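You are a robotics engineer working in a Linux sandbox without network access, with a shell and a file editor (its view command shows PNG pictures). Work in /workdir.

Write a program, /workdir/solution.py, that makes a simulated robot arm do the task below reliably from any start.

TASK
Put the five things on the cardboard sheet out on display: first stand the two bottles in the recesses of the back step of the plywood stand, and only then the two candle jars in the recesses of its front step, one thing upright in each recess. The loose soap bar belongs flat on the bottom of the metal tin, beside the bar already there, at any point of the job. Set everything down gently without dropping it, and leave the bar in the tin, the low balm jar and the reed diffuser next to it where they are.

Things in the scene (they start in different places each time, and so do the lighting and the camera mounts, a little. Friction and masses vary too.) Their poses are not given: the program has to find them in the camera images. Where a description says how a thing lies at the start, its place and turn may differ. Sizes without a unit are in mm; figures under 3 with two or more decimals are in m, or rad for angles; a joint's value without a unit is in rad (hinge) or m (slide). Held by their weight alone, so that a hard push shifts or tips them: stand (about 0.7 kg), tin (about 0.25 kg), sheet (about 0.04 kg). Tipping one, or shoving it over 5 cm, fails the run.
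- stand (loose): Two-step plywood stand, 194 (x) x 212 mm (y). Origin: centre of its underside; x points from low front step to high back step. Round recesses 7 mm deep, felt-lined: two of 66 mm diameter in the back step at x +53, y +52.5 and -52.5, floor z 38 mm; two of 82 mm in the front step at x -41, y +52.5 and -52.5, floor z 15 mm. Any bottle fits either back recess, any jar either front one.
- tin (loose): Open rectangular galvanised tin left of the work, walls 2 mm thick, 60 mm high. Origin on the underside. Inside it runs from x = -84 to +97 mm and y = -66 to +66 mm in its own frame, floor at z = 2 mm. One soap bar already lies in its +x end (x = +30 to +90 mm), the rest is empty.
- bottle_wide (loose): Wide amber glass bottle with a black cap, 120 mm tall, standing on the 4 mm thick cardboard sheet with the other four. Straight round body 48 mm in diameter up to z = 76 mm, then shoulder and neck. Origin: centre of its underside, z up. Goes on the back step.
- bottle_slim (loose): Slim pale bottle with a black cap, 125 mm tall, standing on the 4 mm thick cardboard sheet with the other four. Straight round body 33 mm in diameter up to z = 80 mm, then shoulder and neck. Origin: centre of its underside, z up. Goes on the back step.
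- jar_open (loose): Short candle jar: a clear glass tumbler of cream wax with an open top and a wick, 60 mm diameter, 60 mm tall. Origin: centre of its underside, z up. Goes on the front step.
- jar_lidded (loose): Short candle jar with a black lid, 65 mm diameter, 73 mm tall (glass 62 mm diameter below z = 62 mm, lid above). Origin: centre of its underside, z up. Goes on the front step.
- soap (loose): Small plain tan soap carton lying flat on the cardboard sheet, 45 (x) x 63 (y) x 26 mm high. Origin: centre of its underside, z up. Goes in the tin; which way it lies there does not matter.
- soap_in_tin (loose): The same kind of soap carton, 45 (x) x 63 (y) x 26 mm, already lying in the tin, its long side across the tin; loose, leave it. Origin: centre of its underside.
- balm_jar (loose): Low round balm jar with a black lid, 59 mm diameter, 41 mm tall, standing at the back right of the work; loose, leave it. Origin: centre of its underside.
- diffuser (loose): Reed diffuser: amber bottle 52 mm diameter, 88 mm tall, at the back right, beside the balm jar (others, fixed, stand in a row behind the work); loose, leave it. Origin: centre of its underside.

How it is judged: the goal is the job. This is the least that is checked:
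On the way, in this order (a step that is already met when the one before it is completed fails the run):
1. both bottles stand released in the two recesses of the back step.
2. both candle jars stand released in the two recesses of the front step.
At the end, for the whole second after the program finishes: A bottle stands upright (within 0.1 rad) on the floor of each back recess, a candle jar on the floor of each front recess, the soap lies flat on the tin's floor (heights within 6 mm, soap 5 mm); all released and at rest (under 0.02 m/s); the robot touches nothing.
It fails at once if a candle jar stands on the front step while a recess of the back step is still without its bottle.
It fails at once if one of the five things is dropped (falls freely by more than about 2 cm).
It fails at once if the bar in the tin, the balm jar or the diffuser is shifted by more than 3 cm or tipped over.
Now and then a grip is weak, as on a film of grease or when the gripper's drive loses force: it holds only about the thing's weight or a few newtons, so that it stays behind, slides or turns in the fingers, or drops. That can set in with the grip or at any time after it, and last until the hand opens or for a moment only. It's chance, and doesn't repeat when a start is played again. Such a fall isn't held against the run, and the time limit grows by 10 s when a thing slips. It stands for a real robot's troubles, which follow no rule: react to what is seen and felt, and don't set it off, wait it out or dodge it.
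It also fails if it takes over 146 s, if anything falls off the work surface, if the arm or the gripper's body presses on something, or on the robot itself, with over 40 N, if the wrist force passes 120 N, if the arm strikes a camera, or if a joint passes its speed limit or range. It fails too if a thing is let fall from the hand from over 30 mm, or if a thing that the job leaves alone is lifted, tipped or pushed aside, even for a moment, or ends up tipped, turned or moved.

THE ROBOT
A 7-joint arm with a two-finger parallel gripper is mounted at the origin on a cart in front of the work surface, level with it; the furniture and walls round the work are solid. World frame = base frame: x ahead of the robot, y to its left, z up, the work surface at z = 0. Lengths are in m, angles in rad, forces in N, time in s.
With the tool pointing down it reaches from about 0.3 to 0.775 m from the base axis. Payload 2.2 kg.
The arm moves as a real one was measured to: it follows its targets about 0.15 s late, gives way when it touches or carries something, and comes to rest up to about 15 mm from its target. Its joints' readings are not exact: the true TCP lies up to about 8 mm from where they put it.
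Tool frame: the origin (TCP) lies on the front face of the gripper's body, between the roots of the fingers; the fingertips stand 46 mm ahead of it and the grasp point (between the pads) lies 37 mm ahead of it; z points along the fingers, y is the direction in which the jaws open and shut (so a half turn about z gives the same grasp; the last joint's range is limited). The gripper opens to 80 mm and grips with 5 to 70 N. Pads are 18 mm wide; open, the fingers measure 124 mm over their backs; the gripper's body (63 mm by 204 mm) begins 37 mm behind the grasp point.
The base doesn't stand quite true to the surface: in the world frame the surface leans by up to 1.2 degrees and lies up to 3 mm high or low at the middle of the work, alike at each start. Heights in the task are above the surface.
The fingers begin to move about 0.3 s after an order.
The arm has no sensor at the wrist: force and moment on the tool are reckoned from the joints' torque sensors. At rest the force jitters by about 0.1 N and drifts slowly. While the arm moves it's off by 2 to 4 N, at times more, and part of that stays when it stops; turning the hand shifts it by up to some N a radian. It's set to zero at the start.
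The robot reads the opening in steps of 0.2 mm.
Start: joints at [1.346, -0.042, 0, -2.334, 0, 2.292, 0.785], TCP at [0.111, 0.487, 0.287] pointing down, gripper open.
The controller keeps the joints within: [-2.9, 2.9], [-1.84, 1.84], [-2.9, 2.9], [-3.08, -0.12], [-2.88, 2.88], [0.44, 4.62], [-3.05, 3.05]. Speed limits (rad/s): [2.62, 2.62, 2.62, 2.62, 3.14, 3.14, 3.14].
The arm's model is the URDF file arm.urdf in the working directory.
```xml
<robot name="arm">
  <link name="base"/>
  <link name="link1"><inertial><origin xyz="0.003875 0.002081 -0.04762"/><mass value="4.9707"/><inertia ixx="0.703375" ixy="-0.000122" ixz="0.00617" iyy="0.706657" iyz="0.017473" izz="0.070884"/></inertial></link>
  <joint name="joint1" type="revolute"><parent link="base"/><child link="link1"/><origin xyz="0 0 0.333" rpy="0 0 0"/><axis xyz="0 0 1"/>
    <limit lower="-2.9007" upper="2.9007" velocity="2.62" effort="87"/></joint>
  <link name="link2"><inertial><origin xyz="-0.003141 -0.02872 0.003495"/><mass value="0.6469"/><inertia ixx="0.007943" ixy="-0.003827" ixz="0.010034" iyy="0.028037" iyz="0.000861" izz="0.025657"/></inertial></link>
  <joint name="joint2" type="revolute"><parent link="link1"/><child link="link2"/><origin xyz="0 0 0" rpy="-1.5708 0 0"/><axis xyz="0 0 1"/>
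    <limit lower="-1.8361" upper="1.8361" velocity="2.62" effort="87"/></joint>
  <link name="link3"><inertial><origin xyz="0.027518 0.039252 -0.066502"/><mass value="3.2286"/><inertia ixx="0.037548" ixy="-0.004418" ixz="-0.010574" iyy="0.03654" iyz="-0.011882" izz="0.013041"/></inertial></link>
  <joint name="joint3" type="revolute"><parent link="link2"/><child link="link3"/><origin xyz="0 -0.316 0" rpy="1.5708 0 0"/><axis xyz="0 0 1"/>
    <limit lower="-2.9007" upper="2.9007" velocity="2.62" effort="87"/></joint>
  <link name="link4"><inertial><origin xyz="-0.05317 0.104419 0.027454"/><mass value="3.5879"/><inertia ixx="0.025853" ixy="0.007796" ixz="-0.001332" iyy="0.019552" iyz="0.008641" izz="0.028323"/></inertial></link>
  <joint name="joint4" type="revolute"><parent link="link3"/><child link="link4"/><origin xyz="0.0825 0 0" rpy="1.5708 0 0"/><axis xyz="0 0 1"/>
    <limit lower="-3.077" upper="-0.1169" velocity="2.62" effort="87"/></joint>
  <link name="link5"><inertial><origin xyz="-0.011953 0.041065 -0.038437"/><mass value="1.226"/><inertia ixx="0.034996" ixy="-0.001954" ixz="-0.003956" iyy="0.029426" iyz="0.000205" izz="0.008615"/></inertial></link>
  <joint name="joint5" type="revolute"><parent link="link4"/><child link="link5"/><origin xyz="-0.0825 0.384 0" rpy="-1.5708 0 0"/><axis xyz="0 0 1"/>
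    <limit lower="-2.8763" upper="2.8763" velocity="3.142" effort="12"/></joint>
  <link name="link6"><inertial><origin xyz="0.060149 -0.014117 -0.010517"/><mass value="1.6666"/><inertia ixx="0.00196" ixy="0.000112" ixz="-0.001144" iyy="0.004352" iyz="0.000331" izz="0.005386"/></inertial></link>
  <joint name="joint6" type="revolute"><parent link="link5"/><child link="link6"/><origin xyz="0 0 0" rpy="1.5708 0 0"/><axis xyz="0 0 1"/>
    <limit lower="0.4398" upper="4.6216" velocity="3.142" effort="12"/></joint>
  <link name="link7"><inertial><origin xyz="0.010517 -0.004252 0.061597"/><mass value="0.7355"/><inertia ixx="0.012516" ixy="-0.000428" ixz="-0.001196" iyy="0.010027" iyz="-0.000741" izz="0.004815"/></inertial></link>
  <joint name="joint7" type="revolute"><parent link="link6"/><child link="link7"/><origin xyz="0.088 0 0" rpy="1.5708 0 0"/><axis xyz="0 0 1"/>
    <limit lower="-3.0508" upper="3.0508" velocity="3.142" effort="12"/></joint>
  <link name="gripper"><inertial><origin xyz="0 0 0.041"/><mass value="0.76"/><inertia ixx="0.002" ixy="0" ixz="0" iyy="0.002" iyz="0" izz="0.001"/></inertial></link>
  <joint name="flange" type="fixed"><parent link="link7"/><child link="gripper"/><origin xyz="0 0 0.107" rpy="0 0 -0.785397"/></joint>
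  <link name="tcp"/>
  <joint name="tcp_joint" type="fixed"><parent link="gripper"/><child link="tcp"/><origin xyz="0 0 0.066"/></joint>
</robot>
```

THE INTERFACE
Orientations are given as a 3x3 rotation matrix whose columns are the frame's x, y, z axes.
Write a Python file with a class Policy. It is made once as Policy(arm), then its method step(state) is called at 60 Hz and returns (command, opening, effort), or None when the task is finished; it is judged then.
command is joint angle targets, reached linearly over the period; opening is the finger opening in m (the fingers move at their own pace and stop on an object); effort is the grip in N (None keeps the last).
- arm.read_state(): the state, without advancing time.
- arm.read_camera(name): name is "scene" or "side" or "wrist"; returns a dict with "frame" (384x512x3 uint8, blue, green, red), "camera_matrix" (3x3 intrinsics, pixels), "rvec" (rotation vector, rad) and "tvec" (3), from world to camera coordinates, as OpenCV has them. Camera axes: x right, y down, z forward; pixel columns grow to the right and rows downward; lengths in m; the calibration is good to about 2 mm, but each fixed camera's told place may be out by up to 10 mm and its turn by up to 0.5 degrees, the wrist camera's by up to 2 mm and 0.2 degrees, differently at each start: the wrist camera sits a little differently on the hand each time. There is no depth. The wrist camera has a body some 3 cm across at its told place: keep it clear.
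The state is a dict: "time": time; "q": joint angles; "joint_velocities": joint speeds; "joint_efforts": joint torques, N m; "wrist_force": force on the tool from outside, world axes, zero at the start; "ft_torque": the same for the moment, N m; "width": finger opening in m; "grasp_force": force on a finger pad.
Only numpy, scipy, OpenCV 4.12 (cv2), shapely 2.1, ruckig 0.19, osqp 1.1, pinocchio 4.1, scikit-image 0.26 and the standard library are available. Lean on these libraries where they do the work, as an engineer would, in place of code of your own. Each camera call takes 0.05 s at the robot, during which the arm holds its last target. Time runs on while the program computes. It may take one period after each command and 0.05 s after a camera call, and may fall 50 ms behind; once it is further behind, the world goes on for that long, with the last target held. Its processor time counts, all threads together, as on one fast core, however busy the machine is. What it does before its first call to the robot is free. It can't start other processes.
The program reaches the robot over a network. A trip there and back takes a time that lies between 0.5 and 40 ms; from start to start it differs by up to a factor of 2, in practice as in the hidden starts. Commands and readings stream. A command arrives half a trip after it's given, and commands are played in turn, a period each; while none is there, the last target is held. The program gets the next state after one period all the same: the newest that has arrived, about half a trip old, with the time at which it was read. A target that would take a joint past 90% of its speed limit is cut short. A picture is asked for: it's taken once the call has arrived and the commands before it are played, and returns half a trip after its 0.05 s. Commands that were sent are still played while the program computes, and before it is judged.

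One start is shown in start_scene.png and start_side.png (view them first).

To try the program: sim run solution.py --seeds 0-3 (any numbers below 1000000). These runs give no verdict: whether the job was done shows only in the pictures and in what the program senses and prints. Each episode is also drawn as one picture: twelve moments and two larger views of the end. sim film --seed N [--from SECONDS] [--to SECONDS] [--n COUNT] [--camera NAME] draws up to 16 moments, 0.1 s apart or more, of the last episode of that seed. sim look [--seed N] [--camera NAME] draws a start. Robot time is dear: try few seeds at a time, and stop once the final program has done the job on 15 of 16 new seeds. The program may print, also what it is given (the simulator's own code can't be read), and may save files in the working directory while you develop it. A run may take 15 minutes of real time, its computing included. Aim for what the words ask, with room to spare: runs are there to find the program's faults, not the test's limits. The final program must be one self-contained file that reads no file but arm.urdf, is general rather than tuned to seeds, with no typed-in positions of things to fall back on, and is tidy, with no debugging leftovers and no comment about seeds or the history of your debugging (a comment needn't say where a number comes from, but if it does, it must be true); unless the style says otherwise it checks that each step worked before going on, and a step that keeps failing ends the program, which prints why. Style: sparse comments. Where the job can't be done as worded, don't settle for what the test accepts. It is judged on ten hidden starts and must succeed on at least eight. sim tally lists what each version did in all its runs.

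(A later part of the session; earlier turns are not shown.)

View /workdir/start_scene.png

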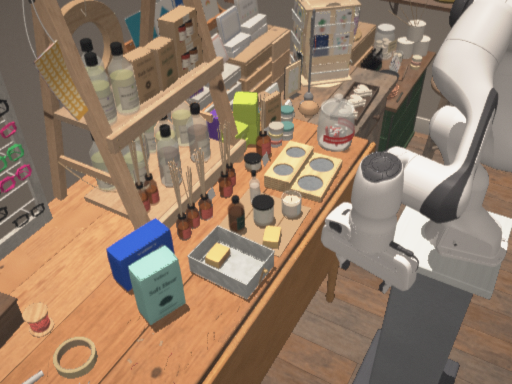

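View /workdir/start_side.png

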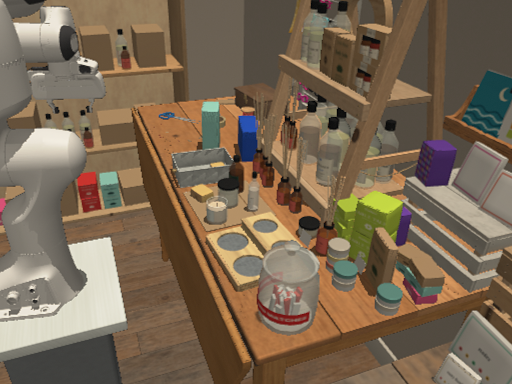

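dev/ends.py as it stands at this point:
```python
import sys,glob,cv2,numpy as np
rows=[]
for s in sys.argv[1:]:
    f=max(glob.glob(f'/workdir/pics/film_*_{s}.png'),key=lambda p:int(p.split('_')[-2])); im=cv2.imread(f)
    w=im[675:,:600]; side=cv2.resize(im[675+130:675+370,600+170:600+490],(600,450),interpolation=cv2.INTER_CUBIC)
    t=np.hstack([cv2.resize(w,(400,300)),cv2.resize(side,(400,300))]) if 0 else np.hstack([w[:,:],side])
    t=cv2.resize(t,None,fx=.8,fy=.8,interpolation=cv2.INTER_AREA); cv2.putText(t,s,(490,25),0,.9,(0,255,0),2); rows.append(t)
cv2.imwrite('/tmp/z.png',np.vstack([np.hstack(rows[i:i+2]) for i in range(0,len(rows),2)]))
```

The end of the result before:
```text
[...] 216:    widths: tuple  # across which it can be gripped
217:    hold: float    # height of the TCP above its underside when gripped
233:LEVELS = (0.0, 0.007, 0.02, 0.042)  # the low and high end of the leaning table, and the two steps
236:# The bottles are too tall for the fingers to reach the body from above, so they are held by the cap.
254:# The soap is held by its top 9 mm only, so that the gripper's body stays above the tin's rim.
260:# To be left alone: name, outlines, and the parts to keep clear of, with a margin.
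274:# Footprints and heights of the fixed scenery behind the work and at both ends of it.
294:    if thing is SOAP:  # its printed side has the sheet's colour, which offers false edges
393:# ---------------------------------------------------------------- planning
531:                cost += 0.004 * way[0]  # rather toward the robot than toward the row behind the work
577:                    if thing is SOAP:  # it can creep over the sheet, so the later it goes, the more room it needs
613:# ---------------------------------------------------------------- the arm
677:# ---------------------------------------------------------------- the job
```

```bash
cd /workdir && md5sum solution.py && sim run solution.py --seeds 200-205 2>&1 | grep -v drawn | tail -90; python3 dev/ends.py 200 201 202 203 204 205
```

View /tmp/z.png

```text
956416064ecf8131f5cfd1e25e79d4b5  solution.py
seed 200: ran (74.97 s, 3.74 s of it while the program computed)
  peaks (forces smoothed over 0.04 s; joint_speed as a share of its limit): {'wrist_N': 6.35, 'joint_speed': 0.6}
  printed:
      20.9 s  wide bottle: back right
      32.6 s  soap: tin
      39.1 s  the grip on the slim bottle gave way
      51.4 s  slim bottle: back left
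      62.8 s  lidded jar: front right
      73.6 s  open jar: front left
      73.6 s  everything is in its place
seed 201: ran (70.53 s, 3.39 s of it while the program computed)
  peaks (forces smoothed over 0.04 s; joint_speed as a share of its limit): {'wrist_N': 6.78, 'joint_speed': 0.6}
  printed:
      21.1 s  slim bottle: back right
      31.5 s  wide bottle: back left
      44.2 s  open jar: front right
      57.0 s  lidded jar: front left
      69.1 s  soap: tin
      69.1 s  everything is in its place
seed 202: ran (70.63 s, 4.56 s of it while the program computed)
  peaks (forces smoothed over 0.04 s; joint_speed as a share of its limit): {'wrist_N': 4.8, 'joint_speed': 0.6}
  printed:
      24.4 s  soap: tin
      36.4 s  slim bottle: back left
      47.3 s  wide bottle: back right
      59.6 s  open jar: front left
      69.2 s  lidded jar: front right
      69.2 s  everything is in its place
seed 203: ran (84.18 s, 3.58 s of it while the program computed)
  peaks (forces smoothed over 0.04 s; joint_speed as a share of its limit): {'wrist_N': 5.96, 'joint_speed': 0.6}
  printed:
      21.4 s  wide bottle: back right
      31.7 s  slim bottle: back left
      42.0 s  the grip on the soap gave way
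      52.3 s  soap: tin
      60.5 s  the grip on the lidded jar gave way
      72.6 s  lidded jar: front right
      82.8 s  open jar: front left
      82.8 s  everything is in its place
seed 204: ran (73.23 s, 4.38 s of it while the program computed)
  peaks (forces smoothed over 0.04 s; joint_speed as a share of its limit): {'wrist_N': 6.08, 'joint_speed': 0.61}
  printed:
      23.6 s  wide bottle: back right
      34.9 s  slim bottle: back left
      47.5 s  lidded jar: front right
      61.2 s  soap: tin
      71.8 s  open jar: front left
      71.8 s  everything is in its place
seed 205: ran (76.03 s, 4.61 s of it while the program computed)
  peaks (forces smoothed over 0.04 s; joint_speed as a share of its limit): {'wrist_N': 5.94, 'joint_speed': 0.6}
  printed:
      23.5 s  wide bottle: back right
      29.0 s  the slim bottle slipped out of the fingers
      39.0 s  slim bottle: back left
      51.3 s  lidded jar: front right
      63.9 s  soap: tin
      74.7 s  open jar: front left
      74.7 s  everything is in its place
6 run
```

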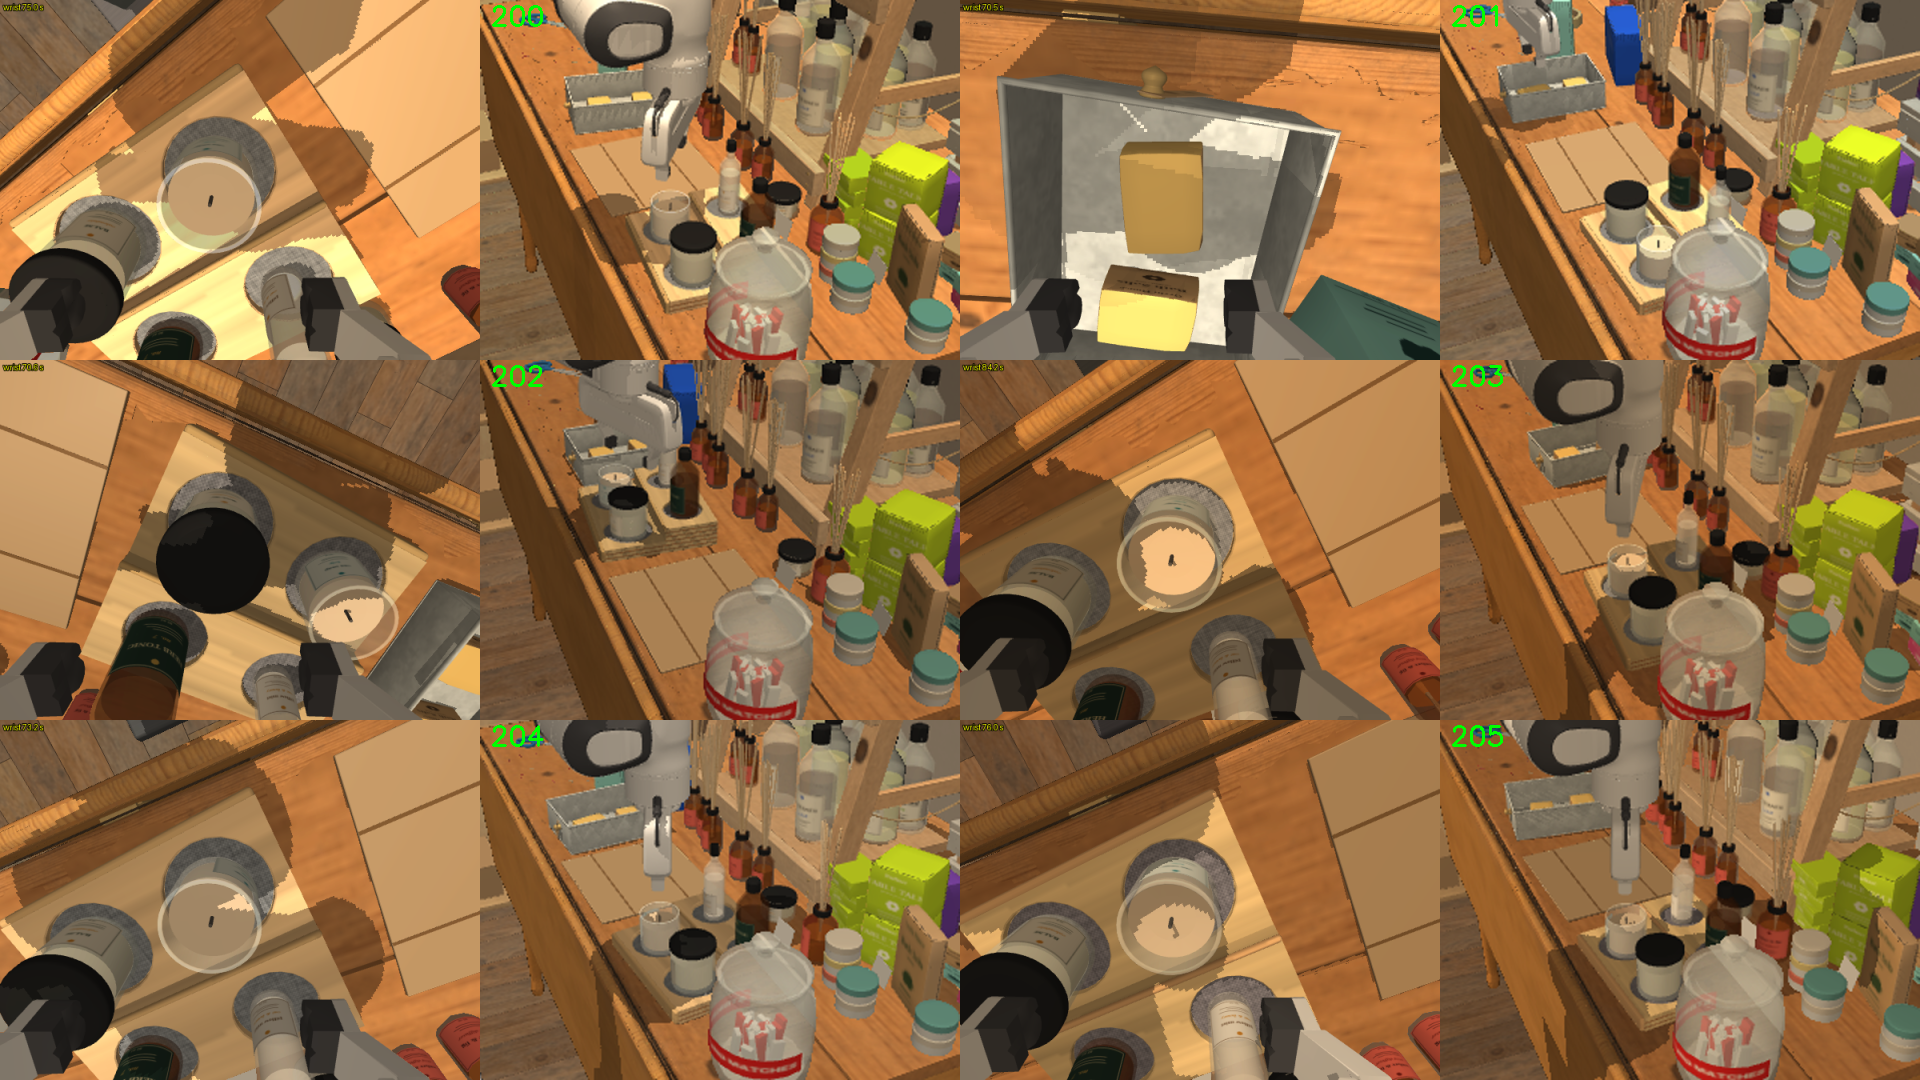

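```bash
cd /workdir && sim run solution.py --seeds 206-211 2>&1 | grep -v drawn | tail -90; python3 dev/ends.py 206 207 208 209 210 211
```

View /tmp/z.png

```text
seed 206: ran (85.98 s, 8.99 s of it while the program computed)
  peaks (forces smoothed over 0.04 s; joint_speed as a share of its limit): {'wrist_N': 11.92, 'joint_speed': 0.6}
  printed:
      23.5 s  slim bottle: back right
      30.5 s  the grip on the wide bottle gave way
      40.2 s  wide bottle: back left
      52.0 s  open jar: front right
      57.6 s  dragging the soap into the open
      73.9 s  soap: tin
      84.6 s  lidded jar: front left
      84.6 s  everything is in its place
seed 207: ran (75.83 s, 5.67 s of it while the program computed)
  peaks (forces smoothed over 0.04 s; joint_speed as a share of its limit): {'wrist_N': 5.55, 'joint_speed': 0.6}
  printed:
      22.8 s  slim bottle: back left
      33.0 s  wide bottle: back right
      48.6 s  lidded jar: front left
      63.7 s  soap: tin
      74.4 s  open jar: front right
      74.4 s  everything is in its place
seed 208: ran (72.27 s, 4.15 s of it while the program computed)
  peaks (forces smoothed over 0.04 s; joint_speed as a share of its limit): {'wrist_N': 6.81, 'joint_speed': 0.6}
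  printed:
      22.1 s  wide bottle: back right
      34.3 s  slim bottle: back left
      46.6 s  open jar: front right
      60.0 s  soap: tin
      70.9 s  lidded jar: front left
      70.9 s  everything is in its place
seed 209: ran (73.14 s, 4.59 s of it while the program computed)
  peaks (forces smoothed over 0.04 s; joint_speed as a share of its limit): {'wrist_N': 5.7, 'joint_speed': 0.6}
  printed:
      23.1 s  wide bottle: back left
      34.7 s  slim bottle: back right
      45.4 s  open jar: front left
      57.5 s  lidded jar: front right
      71.7 s  soap: tin
      71.7 s  everything is in its place
seed 210: ran (86.84 s, 3.07 s of it while the program computed)
  peaks (forces smoothed over 0.04 s; joint_speed as a share of its limit): {'wrist_N': 8.67, 'joint_speed': 0.6}
  printed:
      20.7 s  slim bottle: back left
      35.8 s  soap: tin
      47.1 s  wide bottle: back right
      59.3 s  open jar: front left
      65.0 s  the hand struck something
      85.5 s  lidded jar: front right
      85.5 s  everything is in its place
seed 211: ran (71.13 s, 4.01 s of it while the program computed)
  peaks (forces smoothed over 0.04 s; joint_speed as a share of its limit): {'wrist_N': 6.37, 'joint_speed': 0.6}
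  printed:
      22.8 s  wide bottle: back right
      33.2 s  slim bottle: back left
      44.9 s  open jar: front right
      59.0 s  soap: tin
      69.8 s  lidded jar: front left
      69.8 s  everything is in its place
6 run
```

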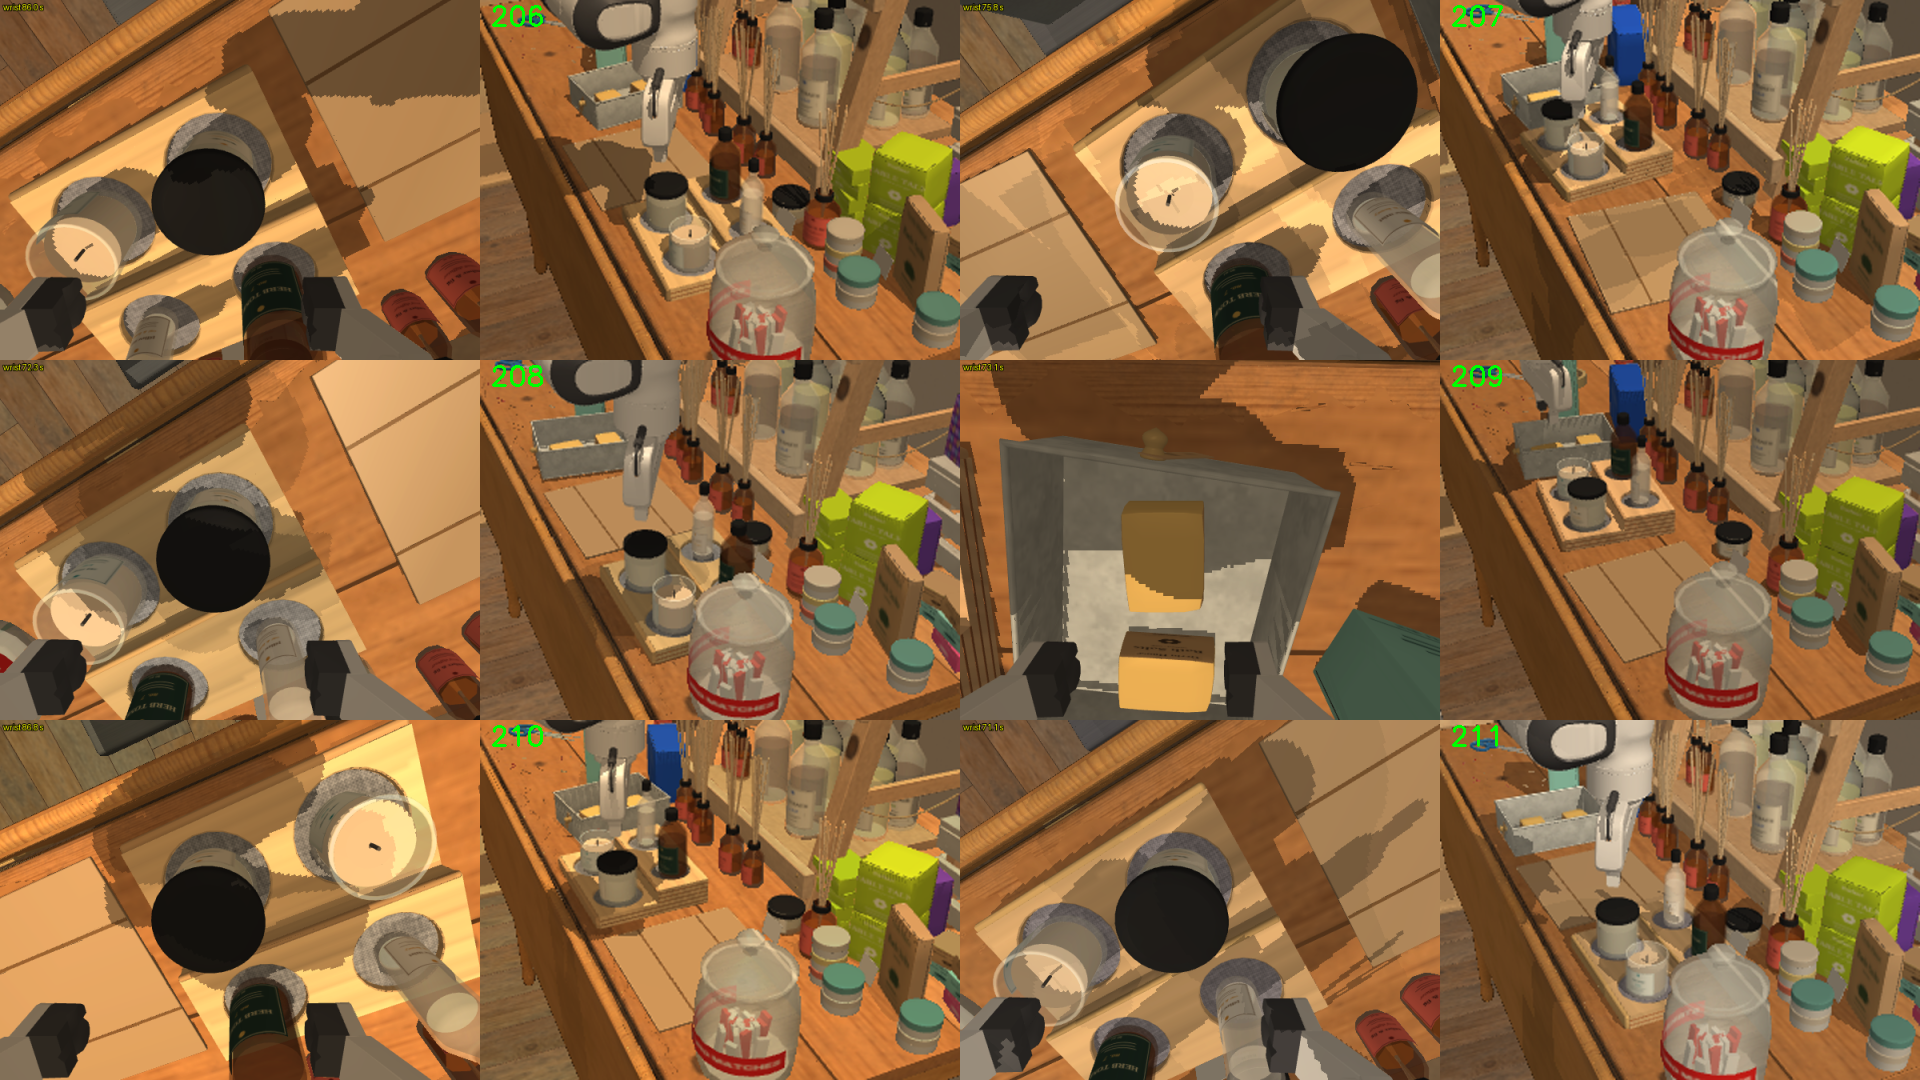

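```bash
cd /workdir && sim film --seed 210 --from 62 --to 66.5 --n 16 --camera side | tail -1; sim film --seed 210 --from 62 --to 66.5 --n 16 --camera wrist | tail -1; sim run solution.py --seeds 212-215 2>&1 | grep -v drawn | tail -90; python3 dev/ends.py 212 213 214 215; sim tally | tail -8
```

View /tmp/z.png

```text
picture: /workdir/pics/part_7_210.png
picture: /workdir/pics/part_8_210.png
seed 212: ran (86.55 s, 5.77 s of it while the program computed)
  peaks (forces smoothed over 0.04 s; joint_speed as a share of its limit): {'wrist_N': 6.82, 'joint_speed': 0.6}
  printed:
      18.0 s  the grip on the slim bottle gave way
      28.0 s  the grip on the slim bottle gave way
      37.8 s  slim bottle: back left
      48.2 s  wide bottle: back right
      60.7 s  open jar: front left
      71.3 s  lidded jar: front right
      85.2 s  soap: tin
      85.2 s  everything is in its place
seed 213: ran (75.79 s, 3.89 s of it while the program computed)
  peaks (forces smoothed over 0.04 s; joint_speed as a share of its limit): {'wrist_N': 8.53, 'joint_speed': 0.6}
  printed:
      21.4 s  wide bottle: back left
      35.0 s  soap: tin
      46.4 s  slim bottle: back right
      58.5 s  open jar: front left
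      65.0 s  the grip on the lidded jar gave way
      74.4 s  lidded jar: front right
      74.4 s  everything is in its place
seed 214: ran (76.17 s, 4.59 s of it while the program computed)
  peaks (forces smoothed over 0.04 s; joint_speed as a share of its limit): {'wrist_N': 6.88, 'joint_speed': 0.6}
  printed:
      17.6 s  the grip on the slim bottle gave way
      28.1 s  slim bottle: back right
      38.6 s  wide bottle: back left
      50.7 s  open jar: front right
      64.0 s  soap: tin
      74.8 s  lidded jar: front left
      74.8 s  everything is in its place
seed 215: ran (78.01 s, 3.74 s of it while the program computed)
  peaks (forces smoothed over 0.04 s; joint_speed as a share of its limit): {'wrist_N': 5.87, 'joint_speed': 0.6}
  printed:
      20.9 s  slim bottle: back right
      32.1 s  wide bottle: back left
      39.7 s  the grip on the lidded jar gave way
      51.8 s  lidded jar: front right
      64.7 s  soap: tin
      76.6 s  open jar: front left
      76.6 s  everything is in its place
4 run
version 6, dev/logged.py: 5 runs, on seeds 1-5; peak wrist force 6 N, highest fall 0 mm, largest shift of a thing to be left alone 0 mm
version 7, dev/logged.py: 10 runs, on seeds 20-27; peak wrist force 7 N, highest fall 0 mm, largest shift of a thing to be left alone 0 mm
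version 8, dev/drop.py: 4 runs, on seeds 30-33; peak wrist force 18 N, highest fall 56 mm, largest shift of a thing to be left alone 0 mm
version 9, dev/drag.py: 2 runs, on seeds 40-41; peak wrist force 6 N, highest fall 0 mm, largest shift of a thing to be left alone 0 mm
version 10, solution.py: 10 runs, on seeds 100-109; peak wrist force 10 N, highest fall 0 mm, largest shift of a thing to be left alone 0 mm
version 11, dev/short.py: 3 runs, on seeds 104,106-107; peak wrist force 6 N, highest fall 0 mm, largest shift of a thing to be left alone 0 mm
version 12, dev/nud.py: 1 runs, on seeds 102; peak wrist force 6 N, highest fall 0 mm, largest shift of a thing to be left alone 0 mm
version 13, solution.py as it stands: 16 runs, on seeds 200-215; peak wrist force 12 N, highest fall 0 mm, largest shift of a thing to be left alone 0 mm
```

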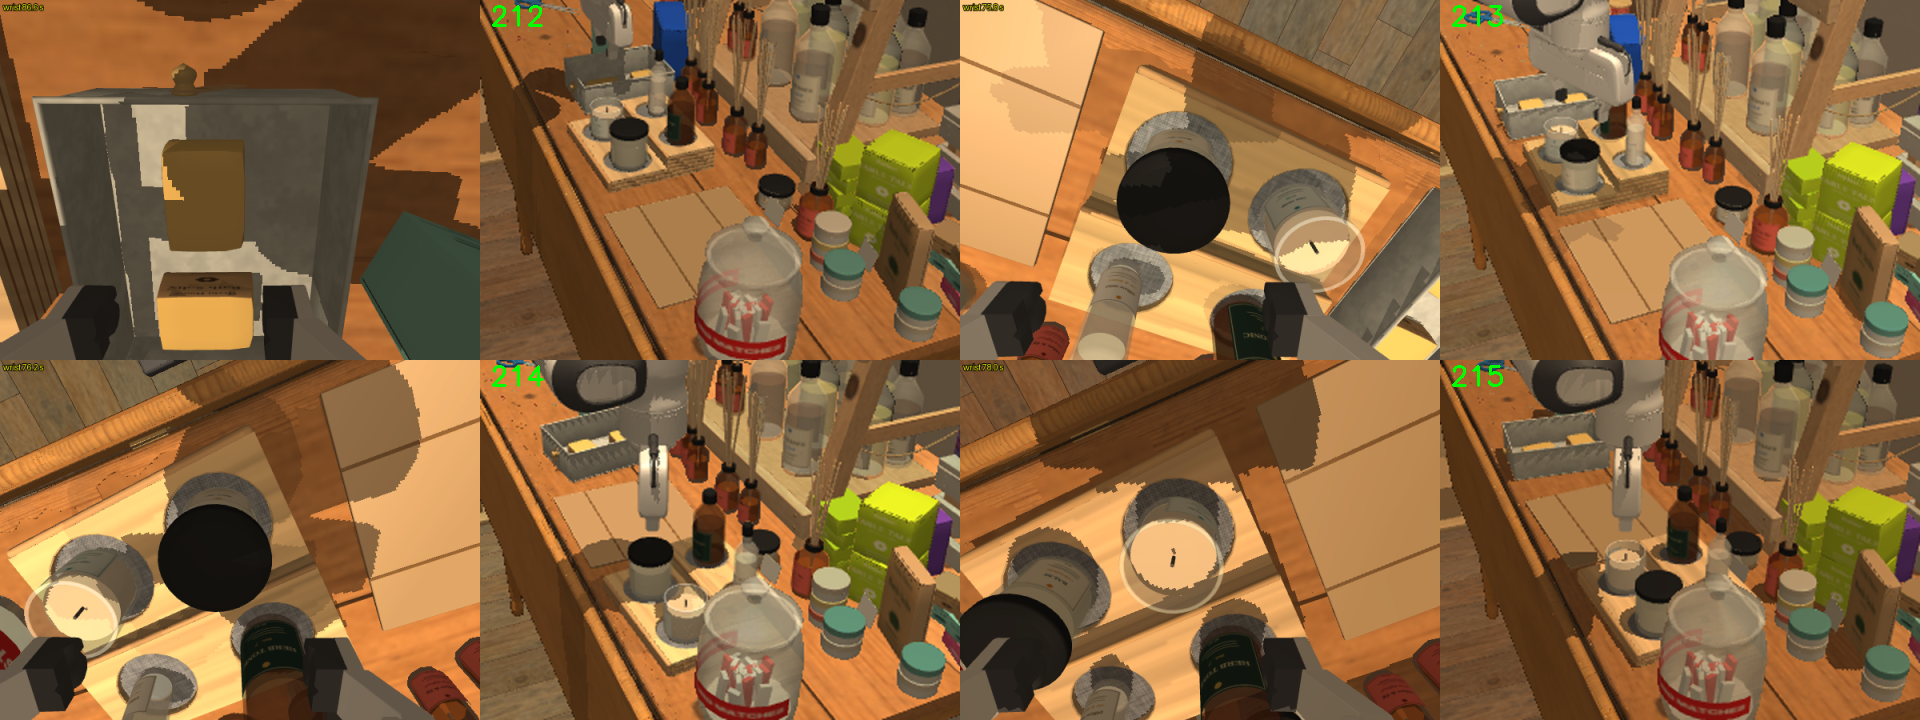

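View /workdir/pics/part_8_210.png

View /workdir/pics/part_7_210.png

```bash
cd /workdir && md5sum solution.py && grep -n -i "seed\|debug\|pickle\|open(" solution.py; sim film --seed 205 --from 27.5 --to 30.5 --n 12 --camera side | tail -1
```

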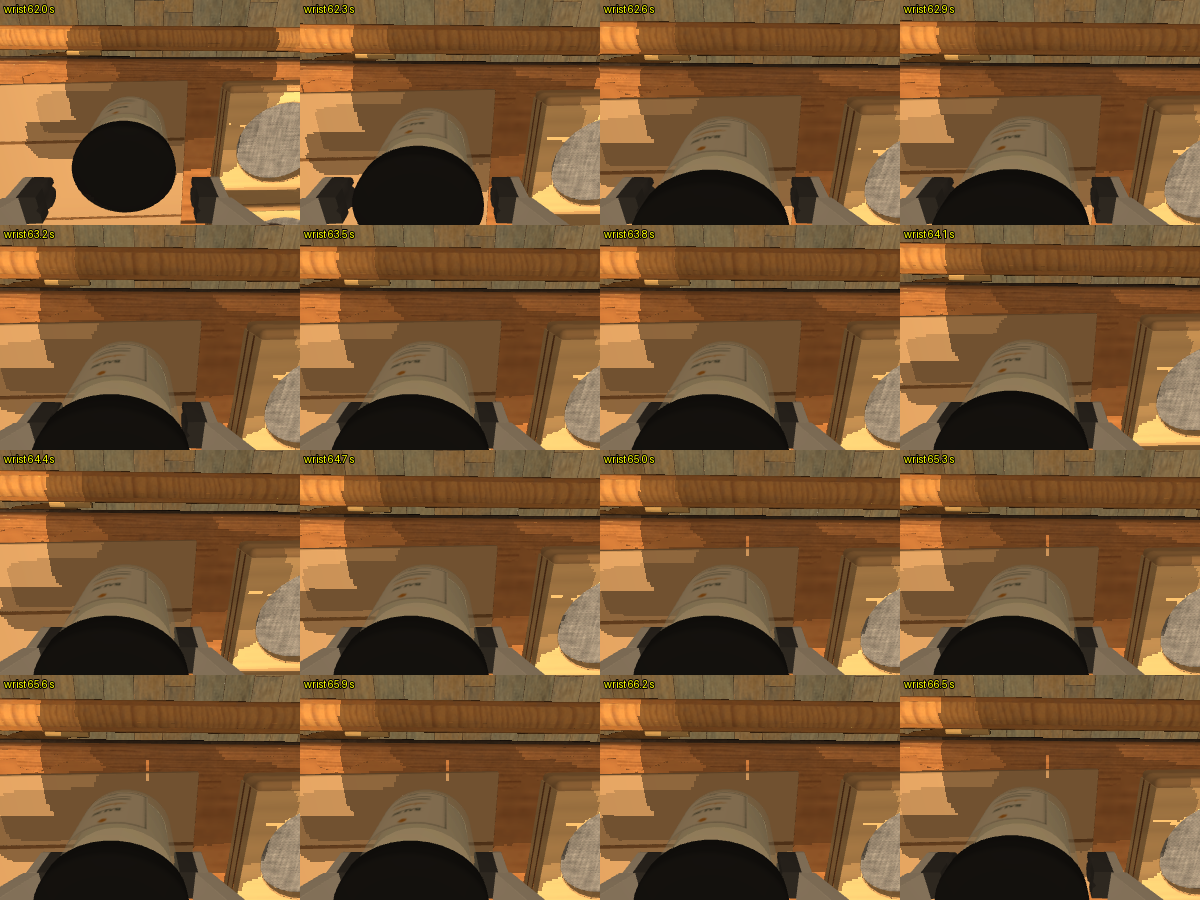

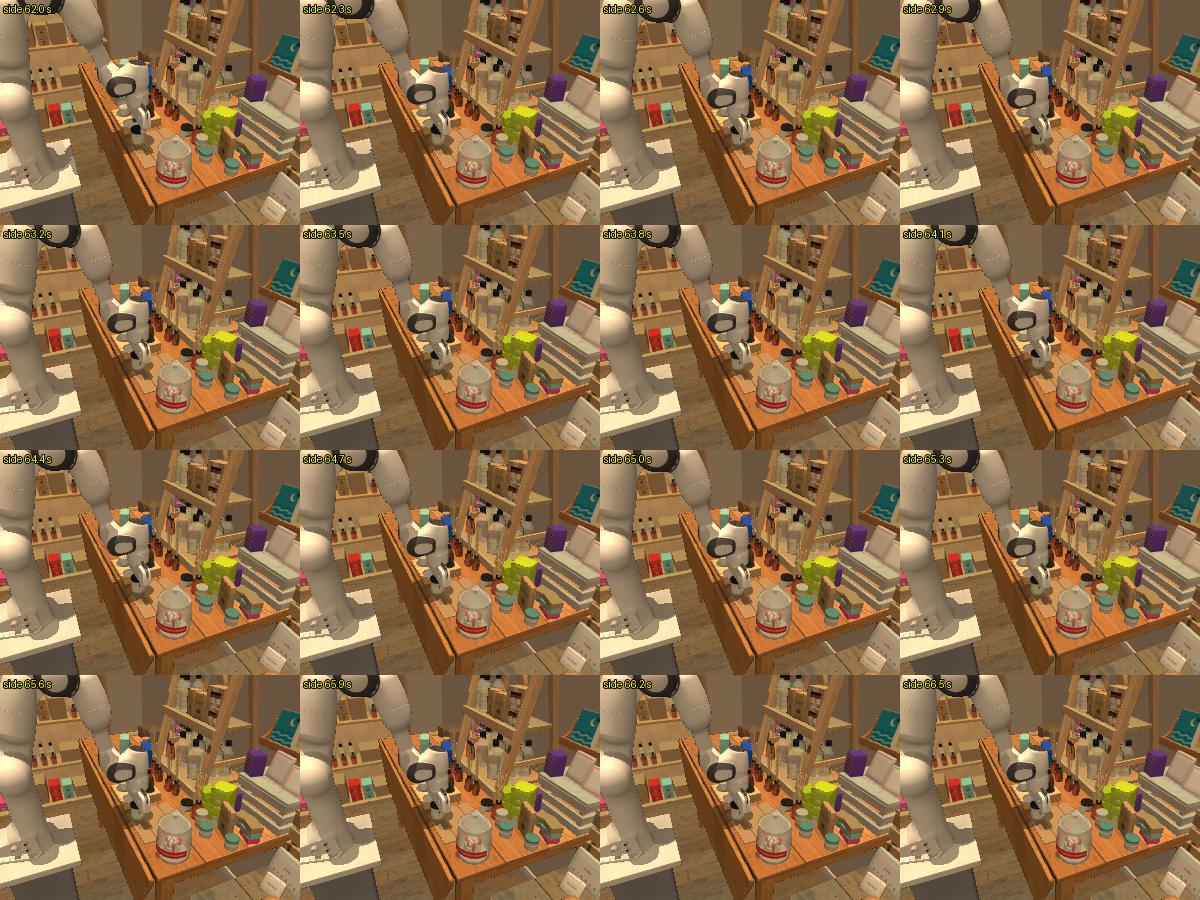

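```text
956416064ecf8131f5cfd1e25e79d4b5  solution.py
picture: /workdir/pics/part_9_205.png
```

```bash
cd /workdir && sim film --seed 205 --from 27.6 --to 29.8 --n 12 --camera wrist | tail -1
```

View /workdir/pics/part_10_205.png

```text
picture: /workdir/pics/part_10_205.png
```

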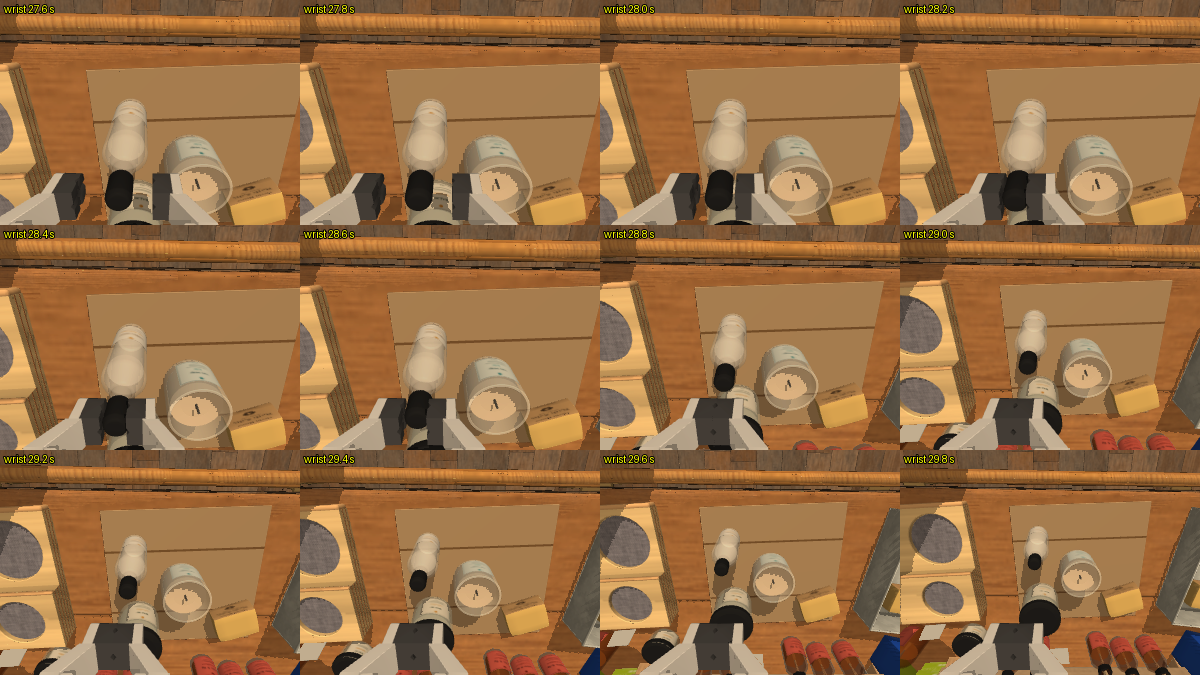

